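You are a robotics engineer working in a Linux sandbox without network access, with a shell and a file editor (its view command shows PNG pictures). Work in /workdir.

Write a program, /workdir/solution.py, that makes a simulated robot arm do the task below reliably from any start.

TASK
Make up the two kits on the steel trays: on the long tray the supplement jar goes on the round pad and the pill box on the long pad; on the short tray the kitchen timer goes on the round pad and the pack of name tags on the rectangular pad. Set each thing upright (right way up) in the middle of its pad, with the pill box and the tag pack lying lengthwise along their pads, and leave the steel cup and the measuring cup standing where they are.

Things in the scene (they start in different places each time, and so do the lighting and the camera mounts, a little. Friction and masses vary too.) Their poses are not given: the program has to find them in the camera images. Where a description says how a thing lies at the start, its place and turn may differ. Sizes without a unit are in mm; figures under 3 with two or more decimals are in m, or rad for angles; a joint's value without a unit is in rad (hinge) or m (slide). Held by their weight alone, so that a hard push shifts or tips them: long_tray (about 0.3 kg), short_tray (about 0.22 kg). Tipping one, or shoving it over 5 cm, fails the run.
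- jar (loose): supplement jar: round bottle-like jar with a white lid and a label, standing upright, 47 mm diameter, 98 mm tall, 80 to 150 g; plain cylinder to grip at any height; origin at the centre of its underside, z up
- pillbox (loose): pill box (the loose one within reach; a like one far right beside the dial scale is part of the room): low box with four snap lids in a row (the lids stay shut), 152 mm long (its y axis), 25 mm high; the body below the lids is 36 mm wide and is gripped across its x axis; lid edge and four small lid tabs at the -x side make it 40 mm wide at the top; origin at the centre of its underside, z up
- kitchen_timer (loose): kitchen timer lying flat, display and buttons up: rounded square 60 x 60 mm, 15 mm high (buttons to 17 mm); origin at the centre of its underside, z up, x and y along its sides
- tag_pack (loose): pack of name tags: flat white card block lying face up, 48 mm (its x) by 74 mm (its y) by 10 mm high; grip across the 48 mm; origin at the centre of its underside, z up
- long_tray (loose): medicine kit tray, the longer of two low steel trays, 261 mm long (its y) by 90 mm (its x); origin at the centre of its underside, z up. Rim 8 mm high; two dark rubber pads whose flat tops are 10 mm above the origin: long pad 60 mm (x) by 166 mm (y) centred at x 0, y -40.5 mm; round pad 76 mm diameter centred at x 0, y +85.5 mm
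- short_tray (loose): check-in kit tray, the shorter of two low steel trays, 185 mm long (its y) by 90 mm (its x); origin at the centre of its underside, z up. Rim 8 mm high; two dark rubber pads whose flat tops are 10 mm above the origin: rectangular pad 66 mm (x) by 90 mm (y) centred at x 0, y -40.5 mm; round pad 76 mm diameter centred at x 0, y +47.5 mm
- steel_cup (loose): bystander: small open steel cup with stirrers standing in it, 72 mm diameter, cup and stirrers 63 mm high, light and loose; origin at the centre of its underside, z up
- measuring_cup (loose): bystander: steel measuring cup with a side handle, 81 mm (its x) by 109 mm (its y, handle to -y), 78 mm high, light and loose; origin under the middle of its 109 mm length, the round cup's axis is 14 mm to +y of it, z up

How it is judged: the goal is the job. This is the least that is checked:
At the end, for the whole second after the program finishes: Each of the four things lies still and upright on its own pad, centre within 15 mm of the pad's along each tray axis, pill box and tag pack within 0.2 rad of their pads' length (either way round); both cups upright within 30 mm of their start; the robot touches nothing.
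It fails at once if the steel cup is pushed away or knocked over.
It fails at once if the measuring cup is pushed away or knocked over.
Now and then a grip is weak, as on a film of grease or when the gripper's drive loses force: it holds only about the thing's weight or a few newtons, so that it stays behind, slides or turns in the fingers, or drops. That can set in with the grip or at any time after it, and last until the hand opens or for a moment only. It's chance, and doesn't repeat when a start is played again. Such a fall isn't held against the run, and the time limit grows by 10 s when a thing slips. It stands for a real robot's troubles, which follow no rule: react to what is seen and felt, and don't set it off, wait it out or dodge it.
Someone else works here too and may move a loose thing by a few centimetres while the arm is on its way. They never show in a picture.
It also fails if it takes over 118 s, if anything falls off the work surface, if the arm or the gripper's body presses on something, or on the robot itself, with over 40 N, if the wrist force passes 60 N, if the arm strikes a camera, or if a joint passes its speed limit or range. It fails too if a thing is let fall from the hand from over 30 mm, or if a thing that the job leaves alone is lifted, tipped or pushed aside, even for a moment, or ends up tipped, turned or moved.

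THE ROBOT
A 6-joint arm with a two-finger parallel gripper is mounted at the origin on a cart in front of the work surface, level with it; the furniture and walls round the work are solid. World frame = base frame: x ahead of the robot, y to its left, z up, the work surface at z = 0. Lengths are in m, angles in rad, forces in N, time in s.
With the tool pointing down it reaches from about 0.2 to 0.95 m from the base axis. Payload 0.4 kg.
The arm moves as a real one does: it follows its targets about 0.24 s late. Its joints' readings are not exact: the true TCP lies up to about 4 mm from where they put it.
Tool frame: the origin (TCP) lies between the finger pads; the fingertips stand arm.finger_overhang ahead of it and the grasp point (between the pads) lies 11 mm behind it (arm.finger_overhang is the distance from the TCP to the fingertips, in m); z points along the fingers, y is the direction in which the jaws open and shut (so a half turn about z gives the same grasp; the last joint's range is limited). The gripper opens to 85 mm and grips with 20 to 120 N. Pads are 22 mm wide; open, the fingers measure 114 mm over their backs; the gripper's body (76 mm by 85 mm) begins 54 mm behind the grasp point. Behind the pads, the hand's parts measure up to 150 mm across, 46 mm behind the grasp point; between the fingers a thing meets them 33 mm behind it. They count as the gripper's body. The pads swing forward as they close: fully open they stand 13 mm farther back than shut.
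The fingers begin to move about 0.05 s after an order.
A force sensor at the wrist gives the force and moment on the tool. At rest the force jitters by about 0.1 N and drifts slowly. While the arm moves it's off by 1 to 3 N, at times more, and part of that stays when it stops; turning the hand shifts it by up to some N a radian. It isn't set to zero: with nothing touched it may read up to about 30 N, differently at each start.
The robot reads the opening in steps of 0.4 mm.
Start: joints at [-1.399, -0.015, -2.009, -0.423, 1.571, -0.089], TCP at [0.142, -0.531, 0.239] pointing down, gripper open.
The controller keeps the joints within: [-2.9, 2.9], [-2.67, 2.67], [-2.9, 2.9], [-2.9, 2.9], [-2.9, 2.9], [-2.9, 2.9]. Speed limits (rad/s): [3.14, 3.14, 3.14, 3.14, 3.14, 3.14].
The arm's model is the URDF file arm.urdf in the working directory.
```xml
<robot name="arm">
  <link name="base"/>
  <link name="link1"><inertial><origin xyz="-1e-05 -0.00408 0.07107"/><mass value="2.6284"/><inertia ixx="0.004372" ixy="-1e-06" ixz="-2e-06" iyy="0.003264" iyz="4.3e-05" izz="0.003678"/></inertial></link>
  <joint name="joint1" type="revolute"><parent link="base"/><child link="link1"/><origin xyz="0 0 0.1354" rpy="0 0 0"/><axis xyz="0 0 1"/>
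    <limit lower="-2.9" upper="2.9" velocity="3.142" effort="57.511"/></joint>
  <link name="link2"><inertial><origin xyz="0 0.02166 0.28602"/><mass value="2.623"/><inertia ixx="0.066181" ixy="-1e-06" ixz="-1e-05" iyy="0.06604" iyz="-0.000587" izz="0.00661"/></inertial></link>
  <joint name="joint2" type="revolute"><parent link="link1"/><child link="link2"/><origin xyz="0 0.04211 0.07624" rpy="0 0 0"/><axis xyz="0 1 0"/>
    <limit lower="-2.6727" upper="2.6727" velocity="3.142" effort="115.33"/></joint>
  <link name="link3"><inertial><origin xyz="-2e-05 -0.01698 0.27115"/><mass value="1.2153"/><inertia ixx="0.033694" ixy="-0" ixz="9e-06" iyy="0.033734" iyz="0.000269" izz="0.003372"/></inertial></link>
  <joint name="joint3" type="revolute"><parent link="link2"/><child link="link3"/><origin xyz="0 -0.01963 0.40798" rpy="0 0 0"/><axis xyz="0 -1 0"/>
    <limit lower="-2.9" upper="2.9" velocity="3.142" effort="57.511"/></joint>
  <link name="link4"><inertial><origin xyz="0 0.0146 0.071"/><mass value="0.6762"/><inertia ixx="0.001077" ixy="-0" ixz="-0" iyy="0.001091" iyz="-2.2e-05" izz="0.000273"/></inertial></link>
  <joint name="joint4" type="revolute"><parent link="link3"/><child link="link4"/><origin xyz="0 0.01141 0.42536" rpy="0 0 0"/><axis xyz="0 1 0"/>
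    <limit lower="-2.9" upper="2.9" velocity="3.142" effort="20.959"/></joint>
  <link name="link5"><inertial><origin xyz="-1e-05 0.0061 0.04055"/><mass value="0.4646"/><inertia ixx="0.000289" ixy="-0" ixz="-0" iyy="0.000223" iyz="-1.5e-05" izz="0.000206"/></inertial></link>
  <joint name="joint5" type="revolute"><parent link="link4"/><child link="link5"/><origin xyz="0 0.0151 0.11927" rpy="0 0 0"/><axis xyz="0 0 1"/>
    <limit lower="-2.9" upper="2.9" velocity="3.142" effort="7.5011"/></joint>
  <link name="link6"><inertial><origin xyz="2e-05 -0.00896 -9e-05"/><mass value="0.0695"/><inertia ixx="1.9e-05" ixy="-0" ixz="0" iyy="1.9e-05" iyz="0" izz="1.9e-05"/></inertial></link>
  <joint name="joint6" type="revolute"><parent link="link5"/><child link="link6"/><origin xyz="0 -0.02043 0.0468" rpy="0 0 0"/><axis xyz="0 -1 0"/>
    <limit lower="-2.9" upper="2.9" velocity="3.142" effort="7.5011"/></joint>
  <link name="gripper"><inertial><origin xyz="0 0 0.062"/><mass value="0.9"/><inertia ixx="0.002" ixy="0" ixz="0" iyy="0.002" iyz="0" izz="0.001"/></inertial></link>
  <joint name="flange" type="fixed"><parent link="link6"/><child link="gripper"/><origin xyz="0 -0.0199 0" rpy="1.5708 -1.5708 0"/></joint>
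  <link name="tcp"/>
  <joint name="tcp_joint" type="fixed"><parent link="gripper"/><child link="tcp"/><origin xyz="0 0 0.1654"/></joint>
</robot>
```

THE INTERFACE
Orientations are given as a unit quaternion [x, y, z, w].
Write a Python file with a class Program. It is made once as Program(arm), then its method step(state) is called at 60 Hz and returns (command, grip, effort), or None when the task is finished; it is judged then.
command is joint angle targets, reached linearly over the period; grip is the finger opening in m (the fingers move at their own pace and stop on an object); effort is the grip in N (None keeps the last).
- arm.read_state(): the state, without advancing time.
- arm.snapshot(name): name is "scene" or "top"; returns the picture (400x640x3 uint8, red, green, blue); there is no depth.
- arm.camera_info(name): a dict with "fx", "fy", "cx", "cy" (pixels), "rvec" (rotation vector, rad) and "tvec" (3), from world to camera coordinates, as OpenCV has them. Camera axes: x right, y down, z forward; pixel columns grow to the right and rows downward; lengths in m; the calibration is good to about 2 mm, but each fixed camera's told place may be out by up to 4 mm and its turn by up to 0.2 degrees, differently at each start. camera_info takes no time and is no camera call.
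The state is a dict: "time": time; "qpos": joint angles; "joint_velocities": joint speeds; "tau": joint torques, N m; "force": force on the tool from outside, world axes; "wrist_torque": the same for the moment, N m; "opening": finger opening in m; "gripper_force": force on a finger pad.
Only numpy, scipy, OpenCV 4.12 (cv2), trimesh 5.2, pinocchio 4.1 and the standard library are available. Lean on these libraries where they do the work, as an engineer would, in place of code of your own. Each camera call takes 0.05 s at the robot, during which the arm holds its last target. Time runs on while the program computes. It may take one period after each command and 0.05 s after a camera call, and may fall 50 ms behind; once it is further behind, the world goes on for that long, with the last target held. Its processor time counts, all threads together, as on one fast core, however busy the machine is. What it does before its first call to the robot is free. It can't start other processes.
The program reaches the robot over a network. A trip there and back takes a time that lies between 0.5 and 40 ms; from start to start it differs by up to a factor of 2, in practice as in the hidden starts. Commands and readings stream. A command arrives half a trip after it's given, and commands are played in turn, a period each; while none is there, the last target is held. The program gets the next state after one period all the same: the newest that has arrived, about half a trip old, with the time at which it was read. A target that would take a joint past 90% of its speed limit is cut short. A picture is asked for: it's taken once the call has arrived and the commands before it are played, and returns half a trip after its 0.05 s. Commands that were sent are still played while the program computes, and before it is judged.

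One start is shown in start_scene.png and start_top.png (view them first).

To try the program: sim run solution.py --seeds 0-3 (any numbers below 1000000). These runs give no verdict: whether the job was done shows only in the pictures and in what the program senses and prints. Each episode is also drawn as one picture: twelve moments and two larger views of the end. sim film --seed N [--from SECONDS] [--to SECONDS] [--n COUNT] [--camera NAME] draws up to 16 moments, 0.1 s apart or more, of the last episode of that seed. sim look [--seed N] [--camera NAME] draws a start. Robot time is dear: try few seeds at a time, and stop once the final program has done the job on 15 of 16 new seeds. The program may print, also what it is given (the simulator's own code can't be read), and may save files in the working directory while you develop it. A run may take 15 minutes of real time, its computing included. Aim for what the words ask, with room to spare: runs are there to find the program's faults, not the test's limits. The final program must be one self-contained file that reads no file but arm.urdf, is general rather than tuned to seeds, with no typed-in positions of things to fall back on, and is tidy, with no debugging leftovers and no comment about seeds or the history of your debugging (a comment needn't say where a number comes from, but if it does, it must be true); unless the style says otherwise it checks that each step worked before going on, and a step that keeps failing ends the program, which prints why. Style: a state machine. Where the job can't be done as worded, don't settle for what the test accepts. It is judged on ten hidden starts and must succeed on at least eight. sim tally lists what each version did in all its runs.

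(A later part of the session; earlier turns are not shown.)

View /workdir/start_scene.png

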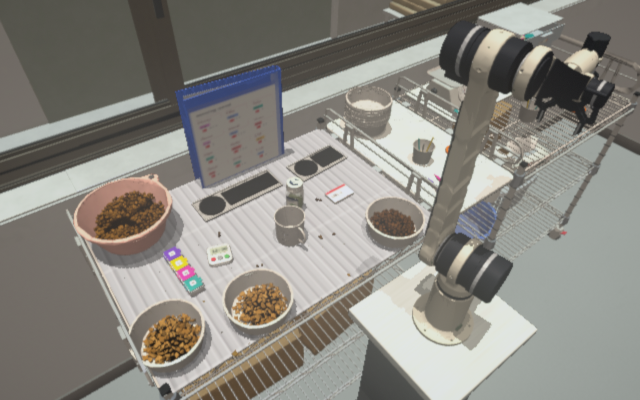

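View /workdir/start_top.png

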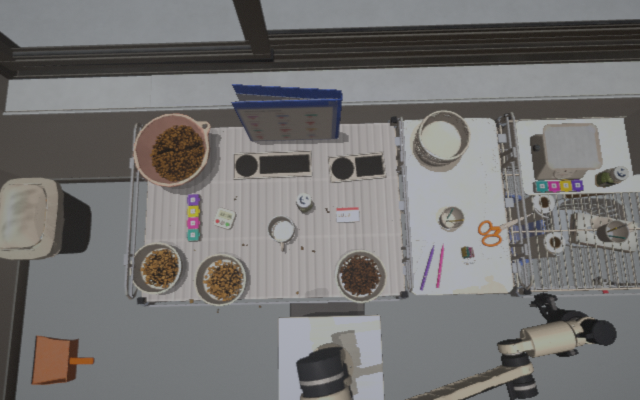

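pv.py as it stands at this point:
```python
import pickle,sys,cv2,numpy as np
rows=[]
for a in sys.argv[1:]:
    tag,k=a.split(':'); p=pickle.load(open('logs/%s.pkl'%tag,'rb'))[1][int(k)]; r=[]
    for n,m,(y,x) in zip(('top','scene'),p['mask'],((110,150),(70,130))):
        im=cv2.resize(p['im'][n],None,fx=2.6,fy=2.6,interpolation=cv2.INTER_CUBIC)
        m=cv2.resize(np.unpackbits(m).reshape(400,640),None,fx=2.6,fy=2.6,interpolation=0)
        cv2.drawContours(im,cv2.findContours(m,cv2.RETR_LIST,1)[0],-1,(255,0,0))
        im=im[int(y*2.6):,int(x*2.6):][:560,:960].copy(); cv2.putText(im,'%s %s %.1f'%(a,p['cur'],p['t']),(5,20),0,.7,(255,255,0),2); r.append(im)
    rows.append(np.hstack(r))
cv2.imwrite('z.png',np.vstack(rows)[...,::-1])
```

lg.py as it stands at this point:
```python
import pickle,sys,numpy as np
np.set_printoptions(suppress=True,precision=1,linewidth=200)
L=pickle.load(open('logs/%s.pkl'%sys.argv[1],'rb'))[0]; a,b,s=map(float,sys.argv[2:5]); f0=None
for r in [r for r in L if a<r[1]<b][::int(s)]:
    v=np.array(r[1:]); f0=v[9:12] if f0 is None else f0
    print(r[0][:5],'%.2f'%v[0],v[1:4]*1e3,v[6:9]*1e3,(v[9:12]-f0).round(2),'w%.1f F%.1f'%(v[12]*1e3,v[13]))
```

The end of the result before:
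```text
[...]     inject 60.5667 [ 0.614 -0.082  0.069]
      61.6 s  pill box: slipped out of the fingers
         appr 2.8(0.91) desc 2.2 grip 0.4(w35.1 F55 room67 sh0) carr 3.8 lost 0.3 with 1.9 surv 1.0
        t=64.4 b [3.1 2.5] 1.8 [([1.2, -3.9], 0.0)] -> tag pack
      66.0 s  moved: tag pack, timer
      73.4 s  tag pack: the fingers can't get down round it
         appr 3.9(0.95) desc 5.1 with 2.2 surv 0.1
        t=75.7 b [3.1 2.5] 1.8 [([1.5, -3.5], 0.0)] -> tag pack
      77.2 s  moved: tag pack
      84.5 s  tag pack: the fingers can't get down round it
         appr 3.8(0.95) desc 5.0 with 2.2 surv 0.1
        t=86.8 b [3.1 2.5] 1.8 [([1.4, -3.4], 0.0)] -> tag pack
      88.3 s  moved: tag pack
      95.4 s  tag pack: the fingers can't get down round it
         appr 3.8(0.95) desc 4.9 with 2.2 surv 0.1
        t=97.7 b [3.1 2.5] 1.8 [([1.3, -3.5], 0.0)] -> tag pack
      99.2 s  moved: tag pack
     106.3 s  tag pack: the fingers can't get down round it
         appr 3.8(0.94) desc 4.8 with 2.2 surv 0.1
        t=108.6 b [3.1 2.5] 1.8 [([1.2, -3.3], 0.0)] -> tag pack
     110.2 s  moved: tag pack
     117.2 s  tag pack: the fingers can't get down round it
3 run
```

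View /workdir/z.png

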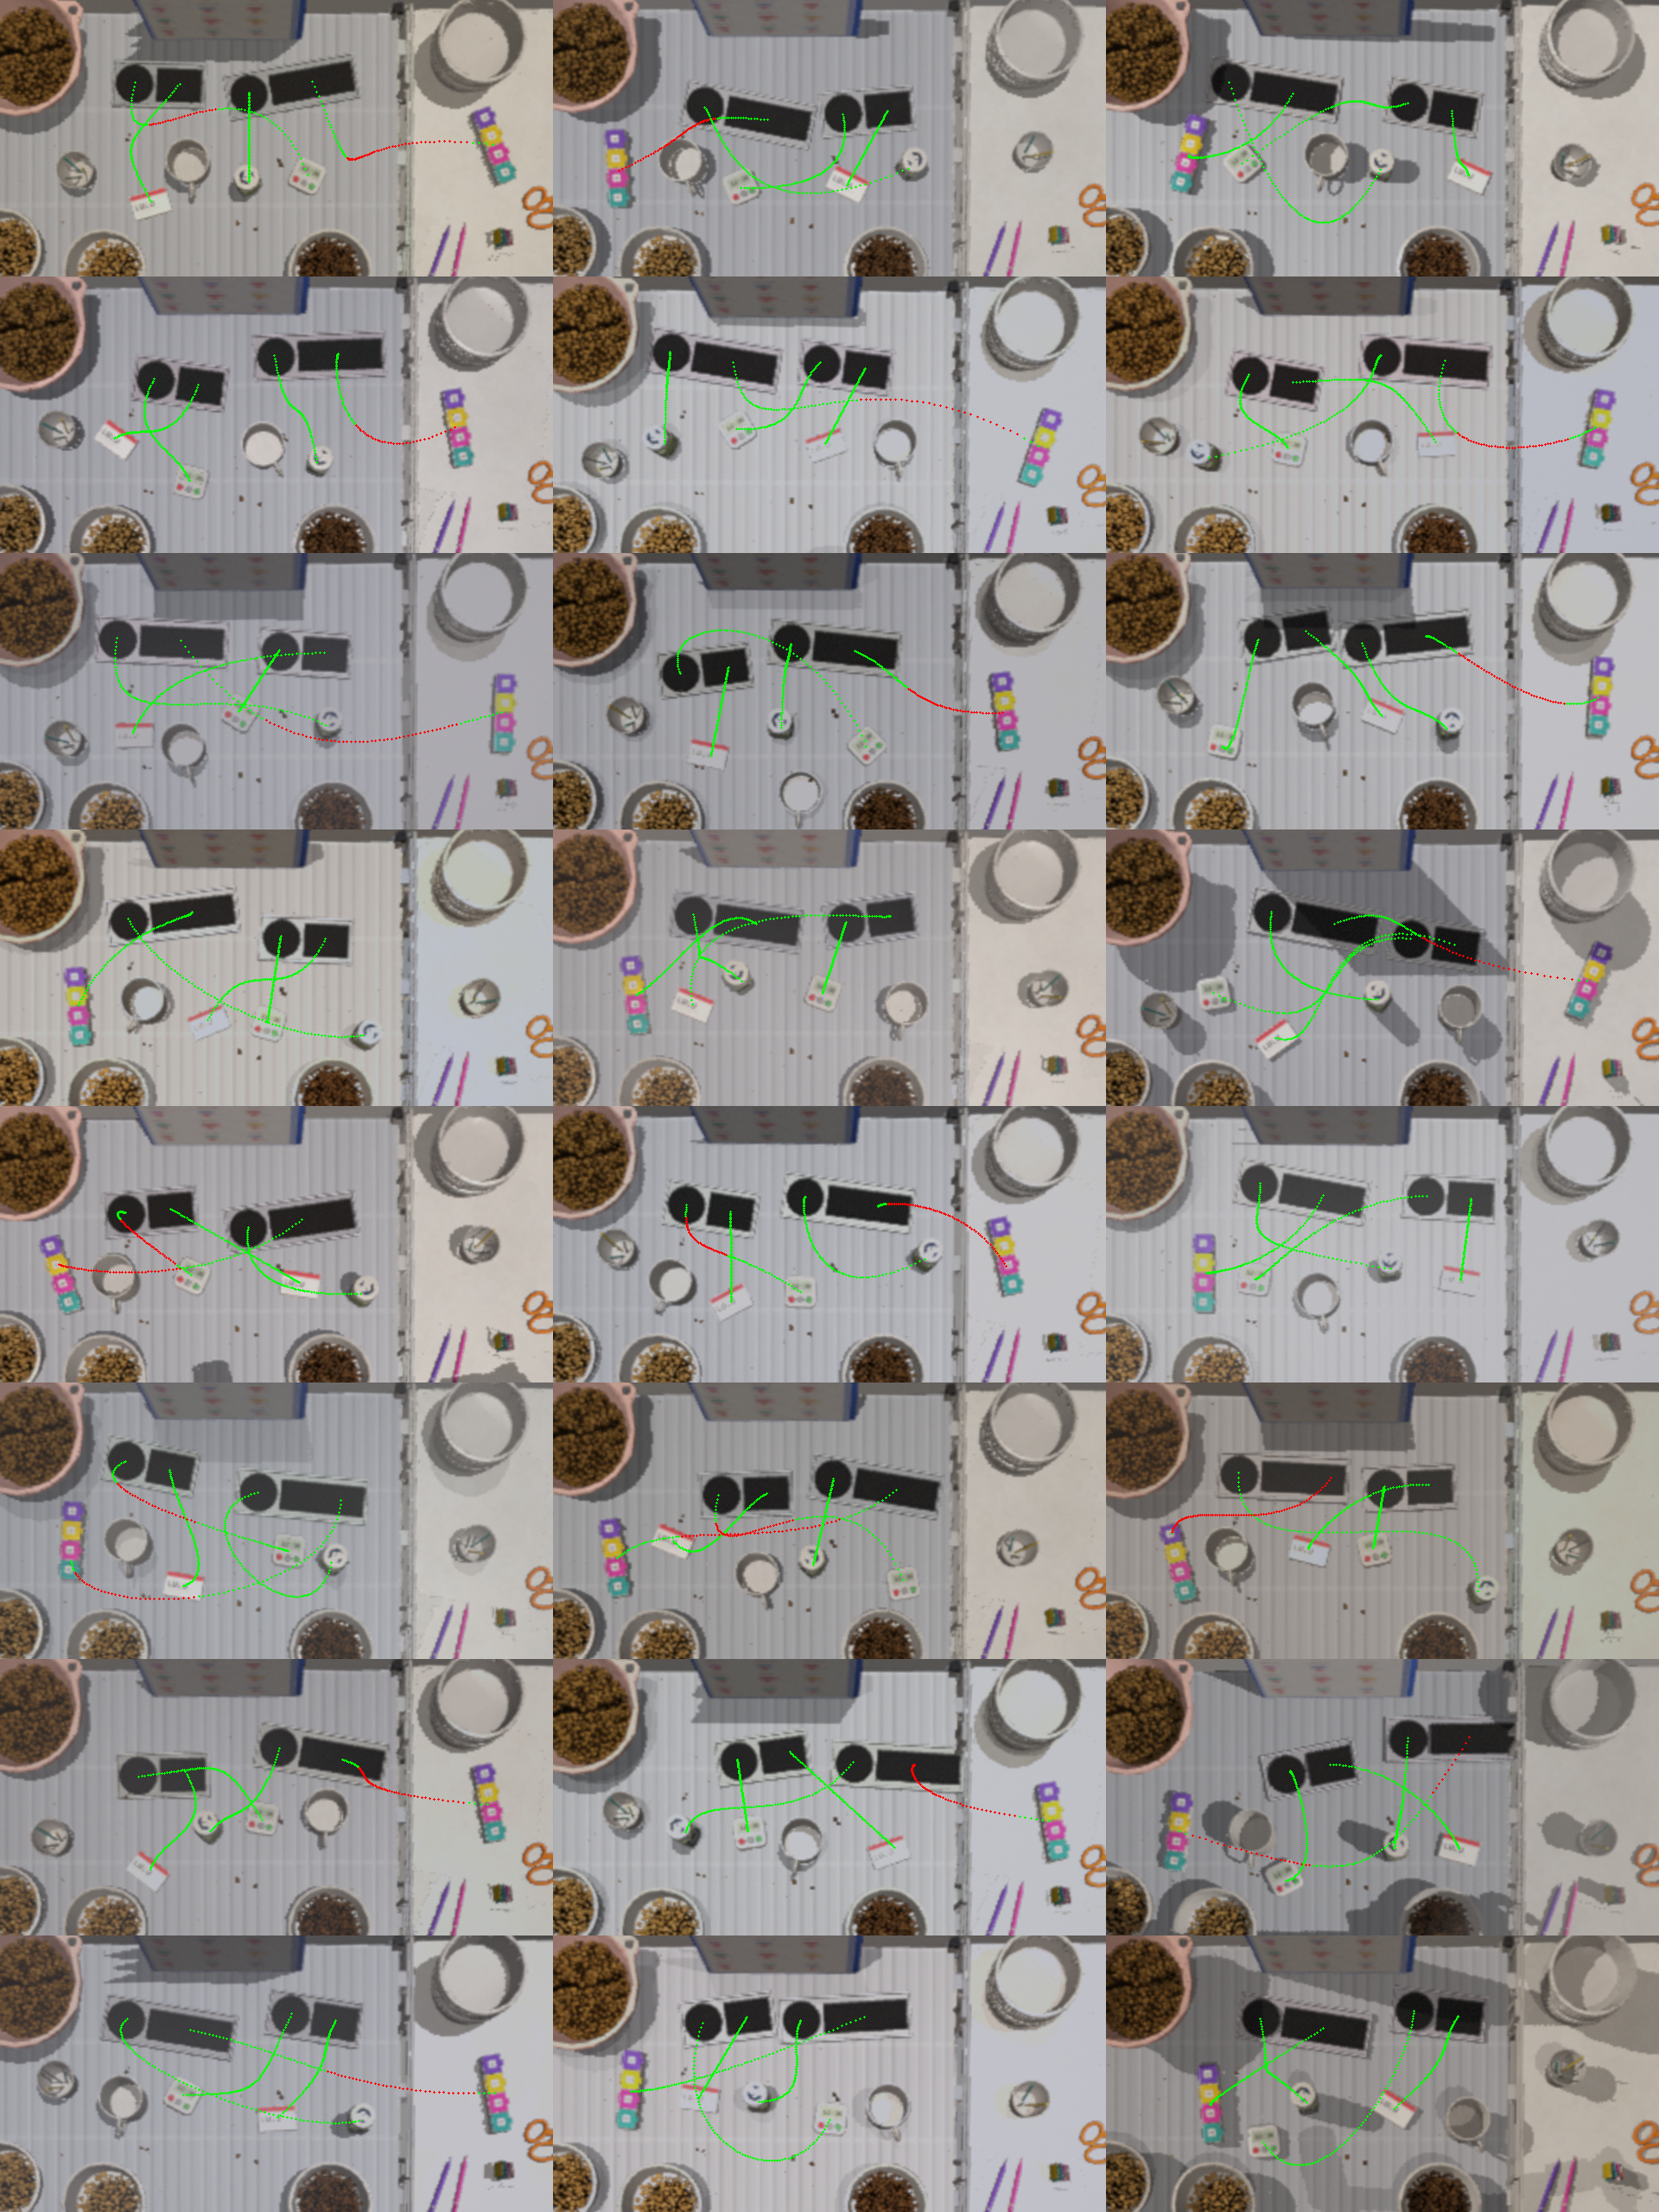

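```bash
cd /workdir; python - <<'E'
import pickle
for t in('49929','32656','208661'):
    print([(k,p['cur'][:4],round(p['t'])) for k,p in enumerate(pickle.load(open('logs/%s.pkl'%t,'rb'))[1])]) if t!='49929' else 0
E
python pv.py 32656:-1 208661:14 ; sim film --seed 11 --from 60 --to 72 --n 9 --camera scene
```

View /workdir/z.png

```text
[(0, 'surv', 0), (1, 'appr', 5), (2, 'appr', 6), (3, 'surv', 15), (4, 'appr', 17), (5, 'appr', 18), (6, 'surv', 27), (7, 'appr', 29), (8, 'appr', 30), (9, 'carr', 33), (10, 'surv', 37), (11, 'appr', 39), (12, 'appr', 40), (13, 'surv', 46), (14, 'appr', 48), (15, 'appr', 48), (16, 'carr', 54), (17, 'surv', 59), (18, 'appr', 61), (19, 'appr', 62), (20, 'surv', 68), (21, 'appr', 70), (22, 'appr', 72), (23, 'surv', 80), (24, 'surv', 81), (25, 'surv', 83)]
[(0, 'surv', 0), (1, 'appr', 4), (2, 'appr', 6), (3, 'surv', 14), (4, 'appr', 17), (5, 'appr', 18), (6, 'carr', 21), (7, 'surv', 25), (8, 'appr', 28), (9, 'appr', 29), (10, 'surv', 38), (11, 'appr', 40), (12, 'appr', 41), (13, 'appr', 43), (14, 'surv', 50), (15, 'appr', 51), (16, 'appr', 52), (17, 'carr', 58), (18, 'surv', 63), (19, 'appr', 64), (20, 'appr', 65), (21, 'carr', 71), (22, 'surv', 75), (23, 'appr', 78), (24, 'appr', 79), (25, 'appr', 80), (26, 'carr', 86), (27, 'surv', 91)]
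picture: /workdir/pics/part_0_11.png
```

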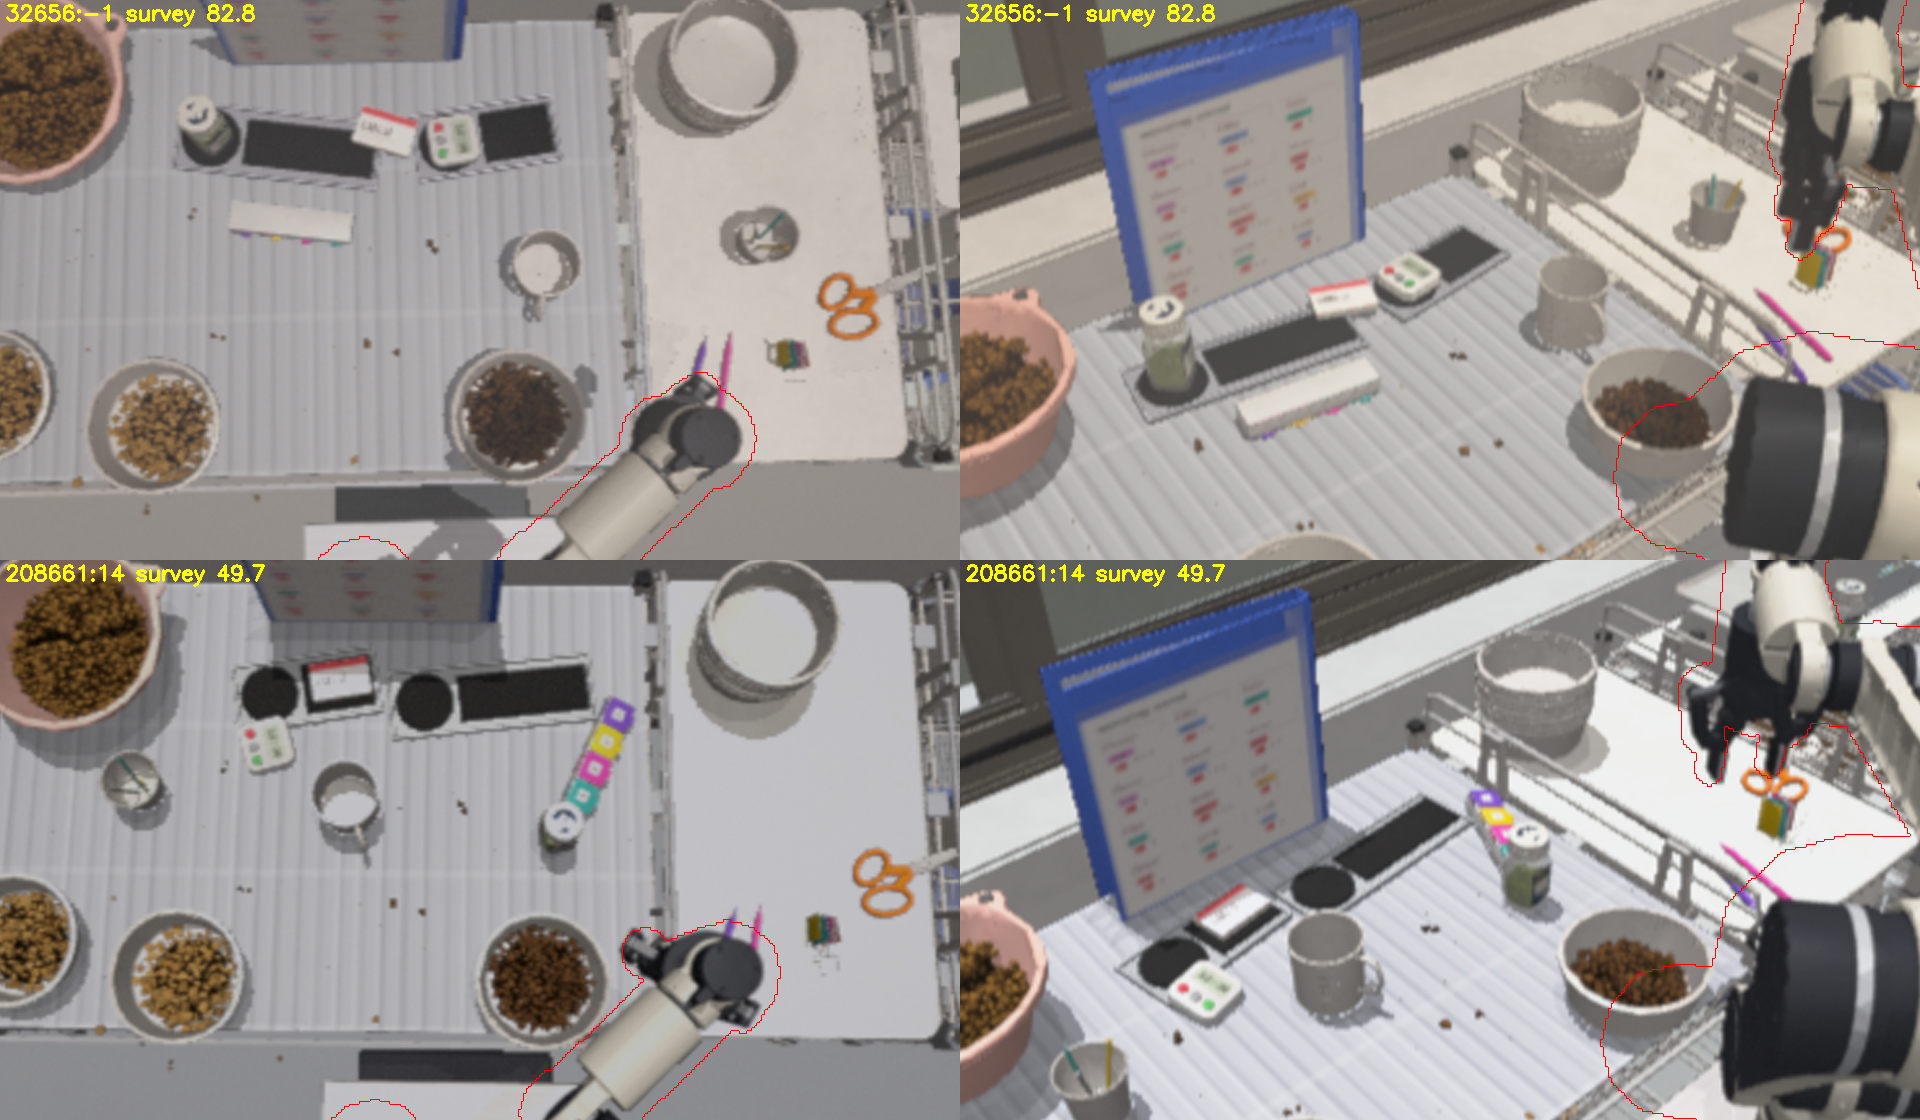

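View /workdir/pics/part_0_11.png

```bash
cd /workdir; python lg.py 32656 42.7 44 4; echo; python lg.py 32656 64.6 66 4; echo; python lg.py 88019 1 2 30; python lg.py 43598 1 2 60
```

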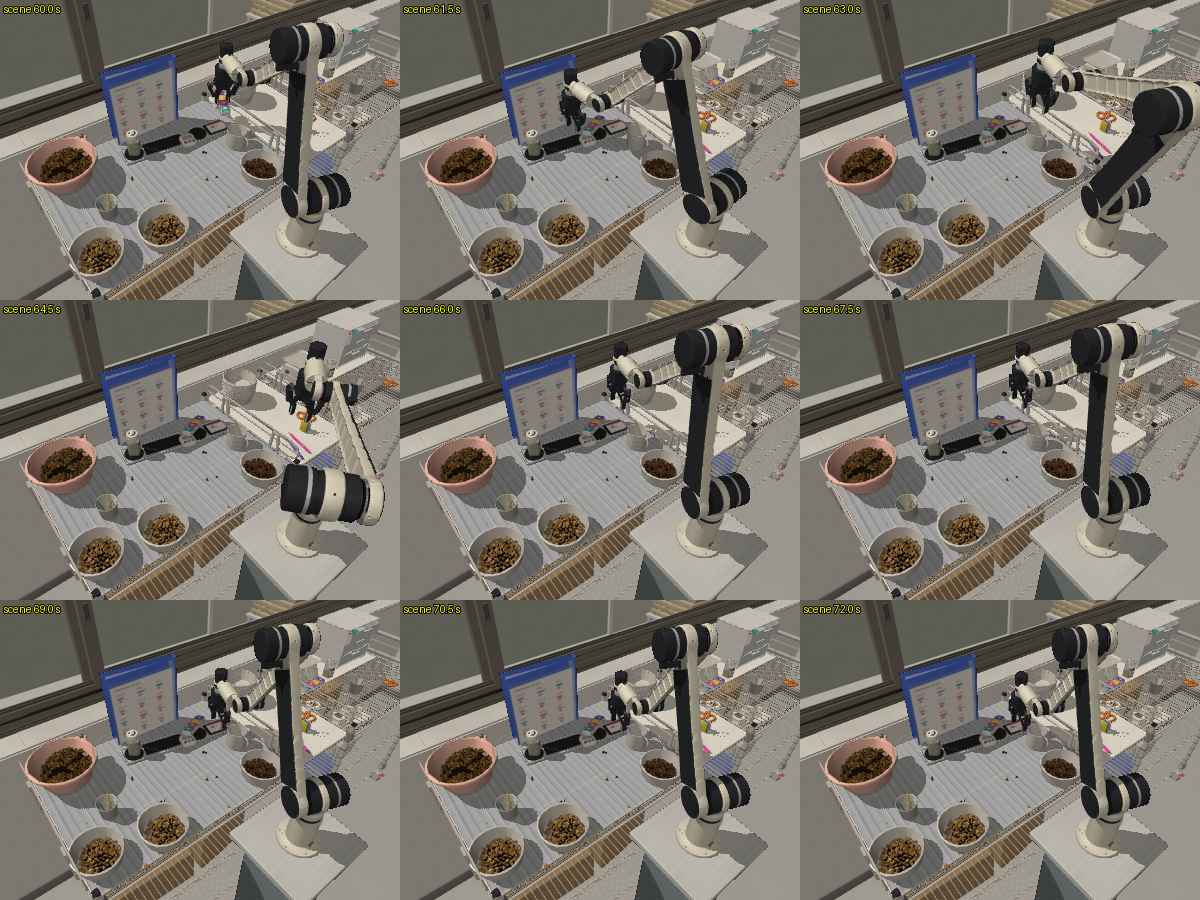

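```text
grip 42.71 [502.4 179.1  81. ] [ 179.1   81.2 4458.1] [0. 0. 0.] w0.0 F0.3
grip 42.77 [502.4 179.1  81. ] [ 179.2   81.3 3197.9] [-1.7  4.9 -0. ] w10905.1 F0.3
grip 42.84 [502.4 179.1  81. ] [ 179.    81.6 4823.6] [-0.1  3.6 -0. ] w40108.7 F0.2
carry 42.91 [502.4 179.1  81. ] [ 179.    81.7 4111.5] [-0.   2.6 -0. ] w39773.9 F0.2
carry 42.98 [502.4 179.1  81.7] [ 179.    82.5 3678.3] [-0.2 10.7 -0. ] w37115.8 F0.2
carry 43.04 [502.4 179.1  85.1] [ 179.    82.3 5444.7] [ 0.8  5.7 -0. ] w7181.8 F0.2
carry 43.11 [502.4 179.1  91. ] [ 178.9   81.7 4552.6] [ 0.2  1.9 -0. ] w3346.0 F0.2
carry 43.17 [502.4 179.1  97.7] [ 178.8   81.7 4669.2] [ 0.3  0.3 -0. ] w2457.2 F0.3
carry 43.24 [502.4 179.1 104.4] [ 178.4   83.1 4609.6] [ 0.4 -0.4 -0. ] w1019.3 F0.2
carry 43.31 [502.4 179.1 111. ] [ 178.2   86.3 4666.8] [ 0.4 -1.3 -0. ] w2007.4 F0.2
carry 43.38 [502.4 179.1 116.4] [ 178.2   91.6 3958.8] [-0.4 -0.5 -0. ] w2905.7 F0.2
carry 43.44 [502.4 179.1 119. ] [ 178.1   98.1 4974.6] [-0.1 -1.1 -0. ] w3018.6 F0.3
carry 43.51 [502.4 179.1 119.3] [ 177.8  104.6 4821.4] [ 0.1 -0.7 -0. ] w2843.7 F0.3
carry 43.58 [502.4 179.1 119.3] [ 178.2  110.  4240.3] [ 0.3  0.5 -0. ] w0.0 F0.3
carry 43.64 [502.4 179.1 119.3] [ 178.5  113.7 4349.8] [ 0.1 -0.3 -0. ] w0.0 F0.3
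carry 43.71 [502.4 179.1 119.3] [ 178.7  115.9 5112.6] [-0.3 -0.2 -0. ] w0.0 F0.3
carry 43.77 [502.4 179.1 119.3] [ 178.8  117.2 4662.1] [-0.1 -0.2 -0. ] w0.0 F0.3
carry 43.84 [502.4 179.1 119.3] [ 178.9  117.9 4777.4] [-0.1 -0.5 -0. ] w0.0 F0.3
lost 43.91 [502.4 179.1 119.3] [ 178.9  118.4 4623. ] [ 0.  -0.5 -0. ] w0.0 F0.3
lost 43.98 [502.4 179.1 119.3] [ 179.   118.7 4448.2] [-0.1 -0.7 -0. ] w0.0 F0.3

grip 64.61 [474.  387.6  15.3] [ 387.4   15.4 4343.5] [0. 0. 0.] w0.0 F0.6
grip 64.67 [474.  387.6  15.3] [ 387.9   15.7 5951.5] [ 1.4  0.  -0. ] w38381.0 F0.6
carry 64.74 [474.  387.6  15.3] [ 387.8   15.7 4430. ] [-0.2  1.4 -0. ] w38721.7 F0.6
carry 64.81 [474.  387.6  15.6] [ 387.8   15.7 4925.9] [ 0.4  0.8 -0. ] w38628.5 F0.6
carry 64.88 [474.  387.6  18.2] [ 387.8   15.7 5118. ] [ 0.3  0.7 -0. ] w38840.9 F0.6
carry 64.94 [474.  387.6  23.7] [ 387.7   15.5 4895.7] [ 0.4 -0.6 -0. ] w5998.3 F0.6
carry 65.01 [474.  387.6  30.3] [ 387.4   15.3 4581.7] [ 0.3 -0.5 -0. ] w3416.5 F0.6
carry 65.08 [474.  387.6  37. ] [ 387.1   16.6 4787.1] [ 0.3 -1.1 -0. ] w3110.3 F0.6
carry 65.14 [474.  387.6  43.1] [ 387.    20.4 4293.7] [ 0.3 -1.3 -0. ] w2675.4 F0.6
carry 65.21 [474.  387.6  46.7] [ 386.9   25.5 4955.7] [ 0.1 -0.3 -0. ] w1935.2 F0.6
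carry 65.28 [474.  387.6  47.6] [ 386.7   30.9 4922.9] [ 0.1 -1.1 -0. ] w345.1 F0.6
carry 65.34 [474.  387.6  47.6] [ 386.4   35.8 4597.5] [ 0.1 -1.1 -0. ] w0.0 F0.6
carry 65.41 [474.  387.6  47.6] [ 386.6   40.  5143.6] [ 0.2 -0.5 -0. ] w0.0 F0.6
carry 65.47 [474.  387.6  47.6] [ 386.9   43.  4777.9] [ 0.2 -0.7 -0. ] w0.0 F0.6
carry 65.54 [474.  387.6  47.6] [ 387.1   44.8 4931.4] [ 0.3 -1.  -0. ] w0.0 F0.6
carry 65.61 [474.  387.6  47.6] [ 387.2   45.8 4670.9] [ 0.  -0.8 -0. ] w0.0 F0.6
lost 65.67 [474.  387.6  47.6] [ 387.3   46.4 4705.2] [-0.  -0.7 -0. ] w0.0 F0.6
lost 65.74 [474.  387.6  47.6] [ 387.4   46.8 4801.2] [ 0.1 -0.5 -0. ] w0.0 F0.6
lost 65.81 [474.  387.6  47.6] [ 387.4   47.  5003.4] [ 0.2 -0.7 -0. ] w0.0 F0.6
lost 65.88 [474.  387.6  47.6] [ 387.5   47.2 4956.1] [ 0.2 -0.7  0. ] w0.0 F0.6
lost 65.94 [474.  387.6  47.6] [ 387.5   47.3 4838.6] [ 0.1 -0.7  0. ] w0.0 F0.6

appro 1.59 [ 141.6 -530.6  238.6] [ 141.6 -530.6  238.6] [0. 0. 0.] w85.0 F0.0
appro 1.48 [ 141.6 -530.6  238.6] [ 141.6 -530.6  238.6] [0. 0. 0.] w85.0 F0.0
```

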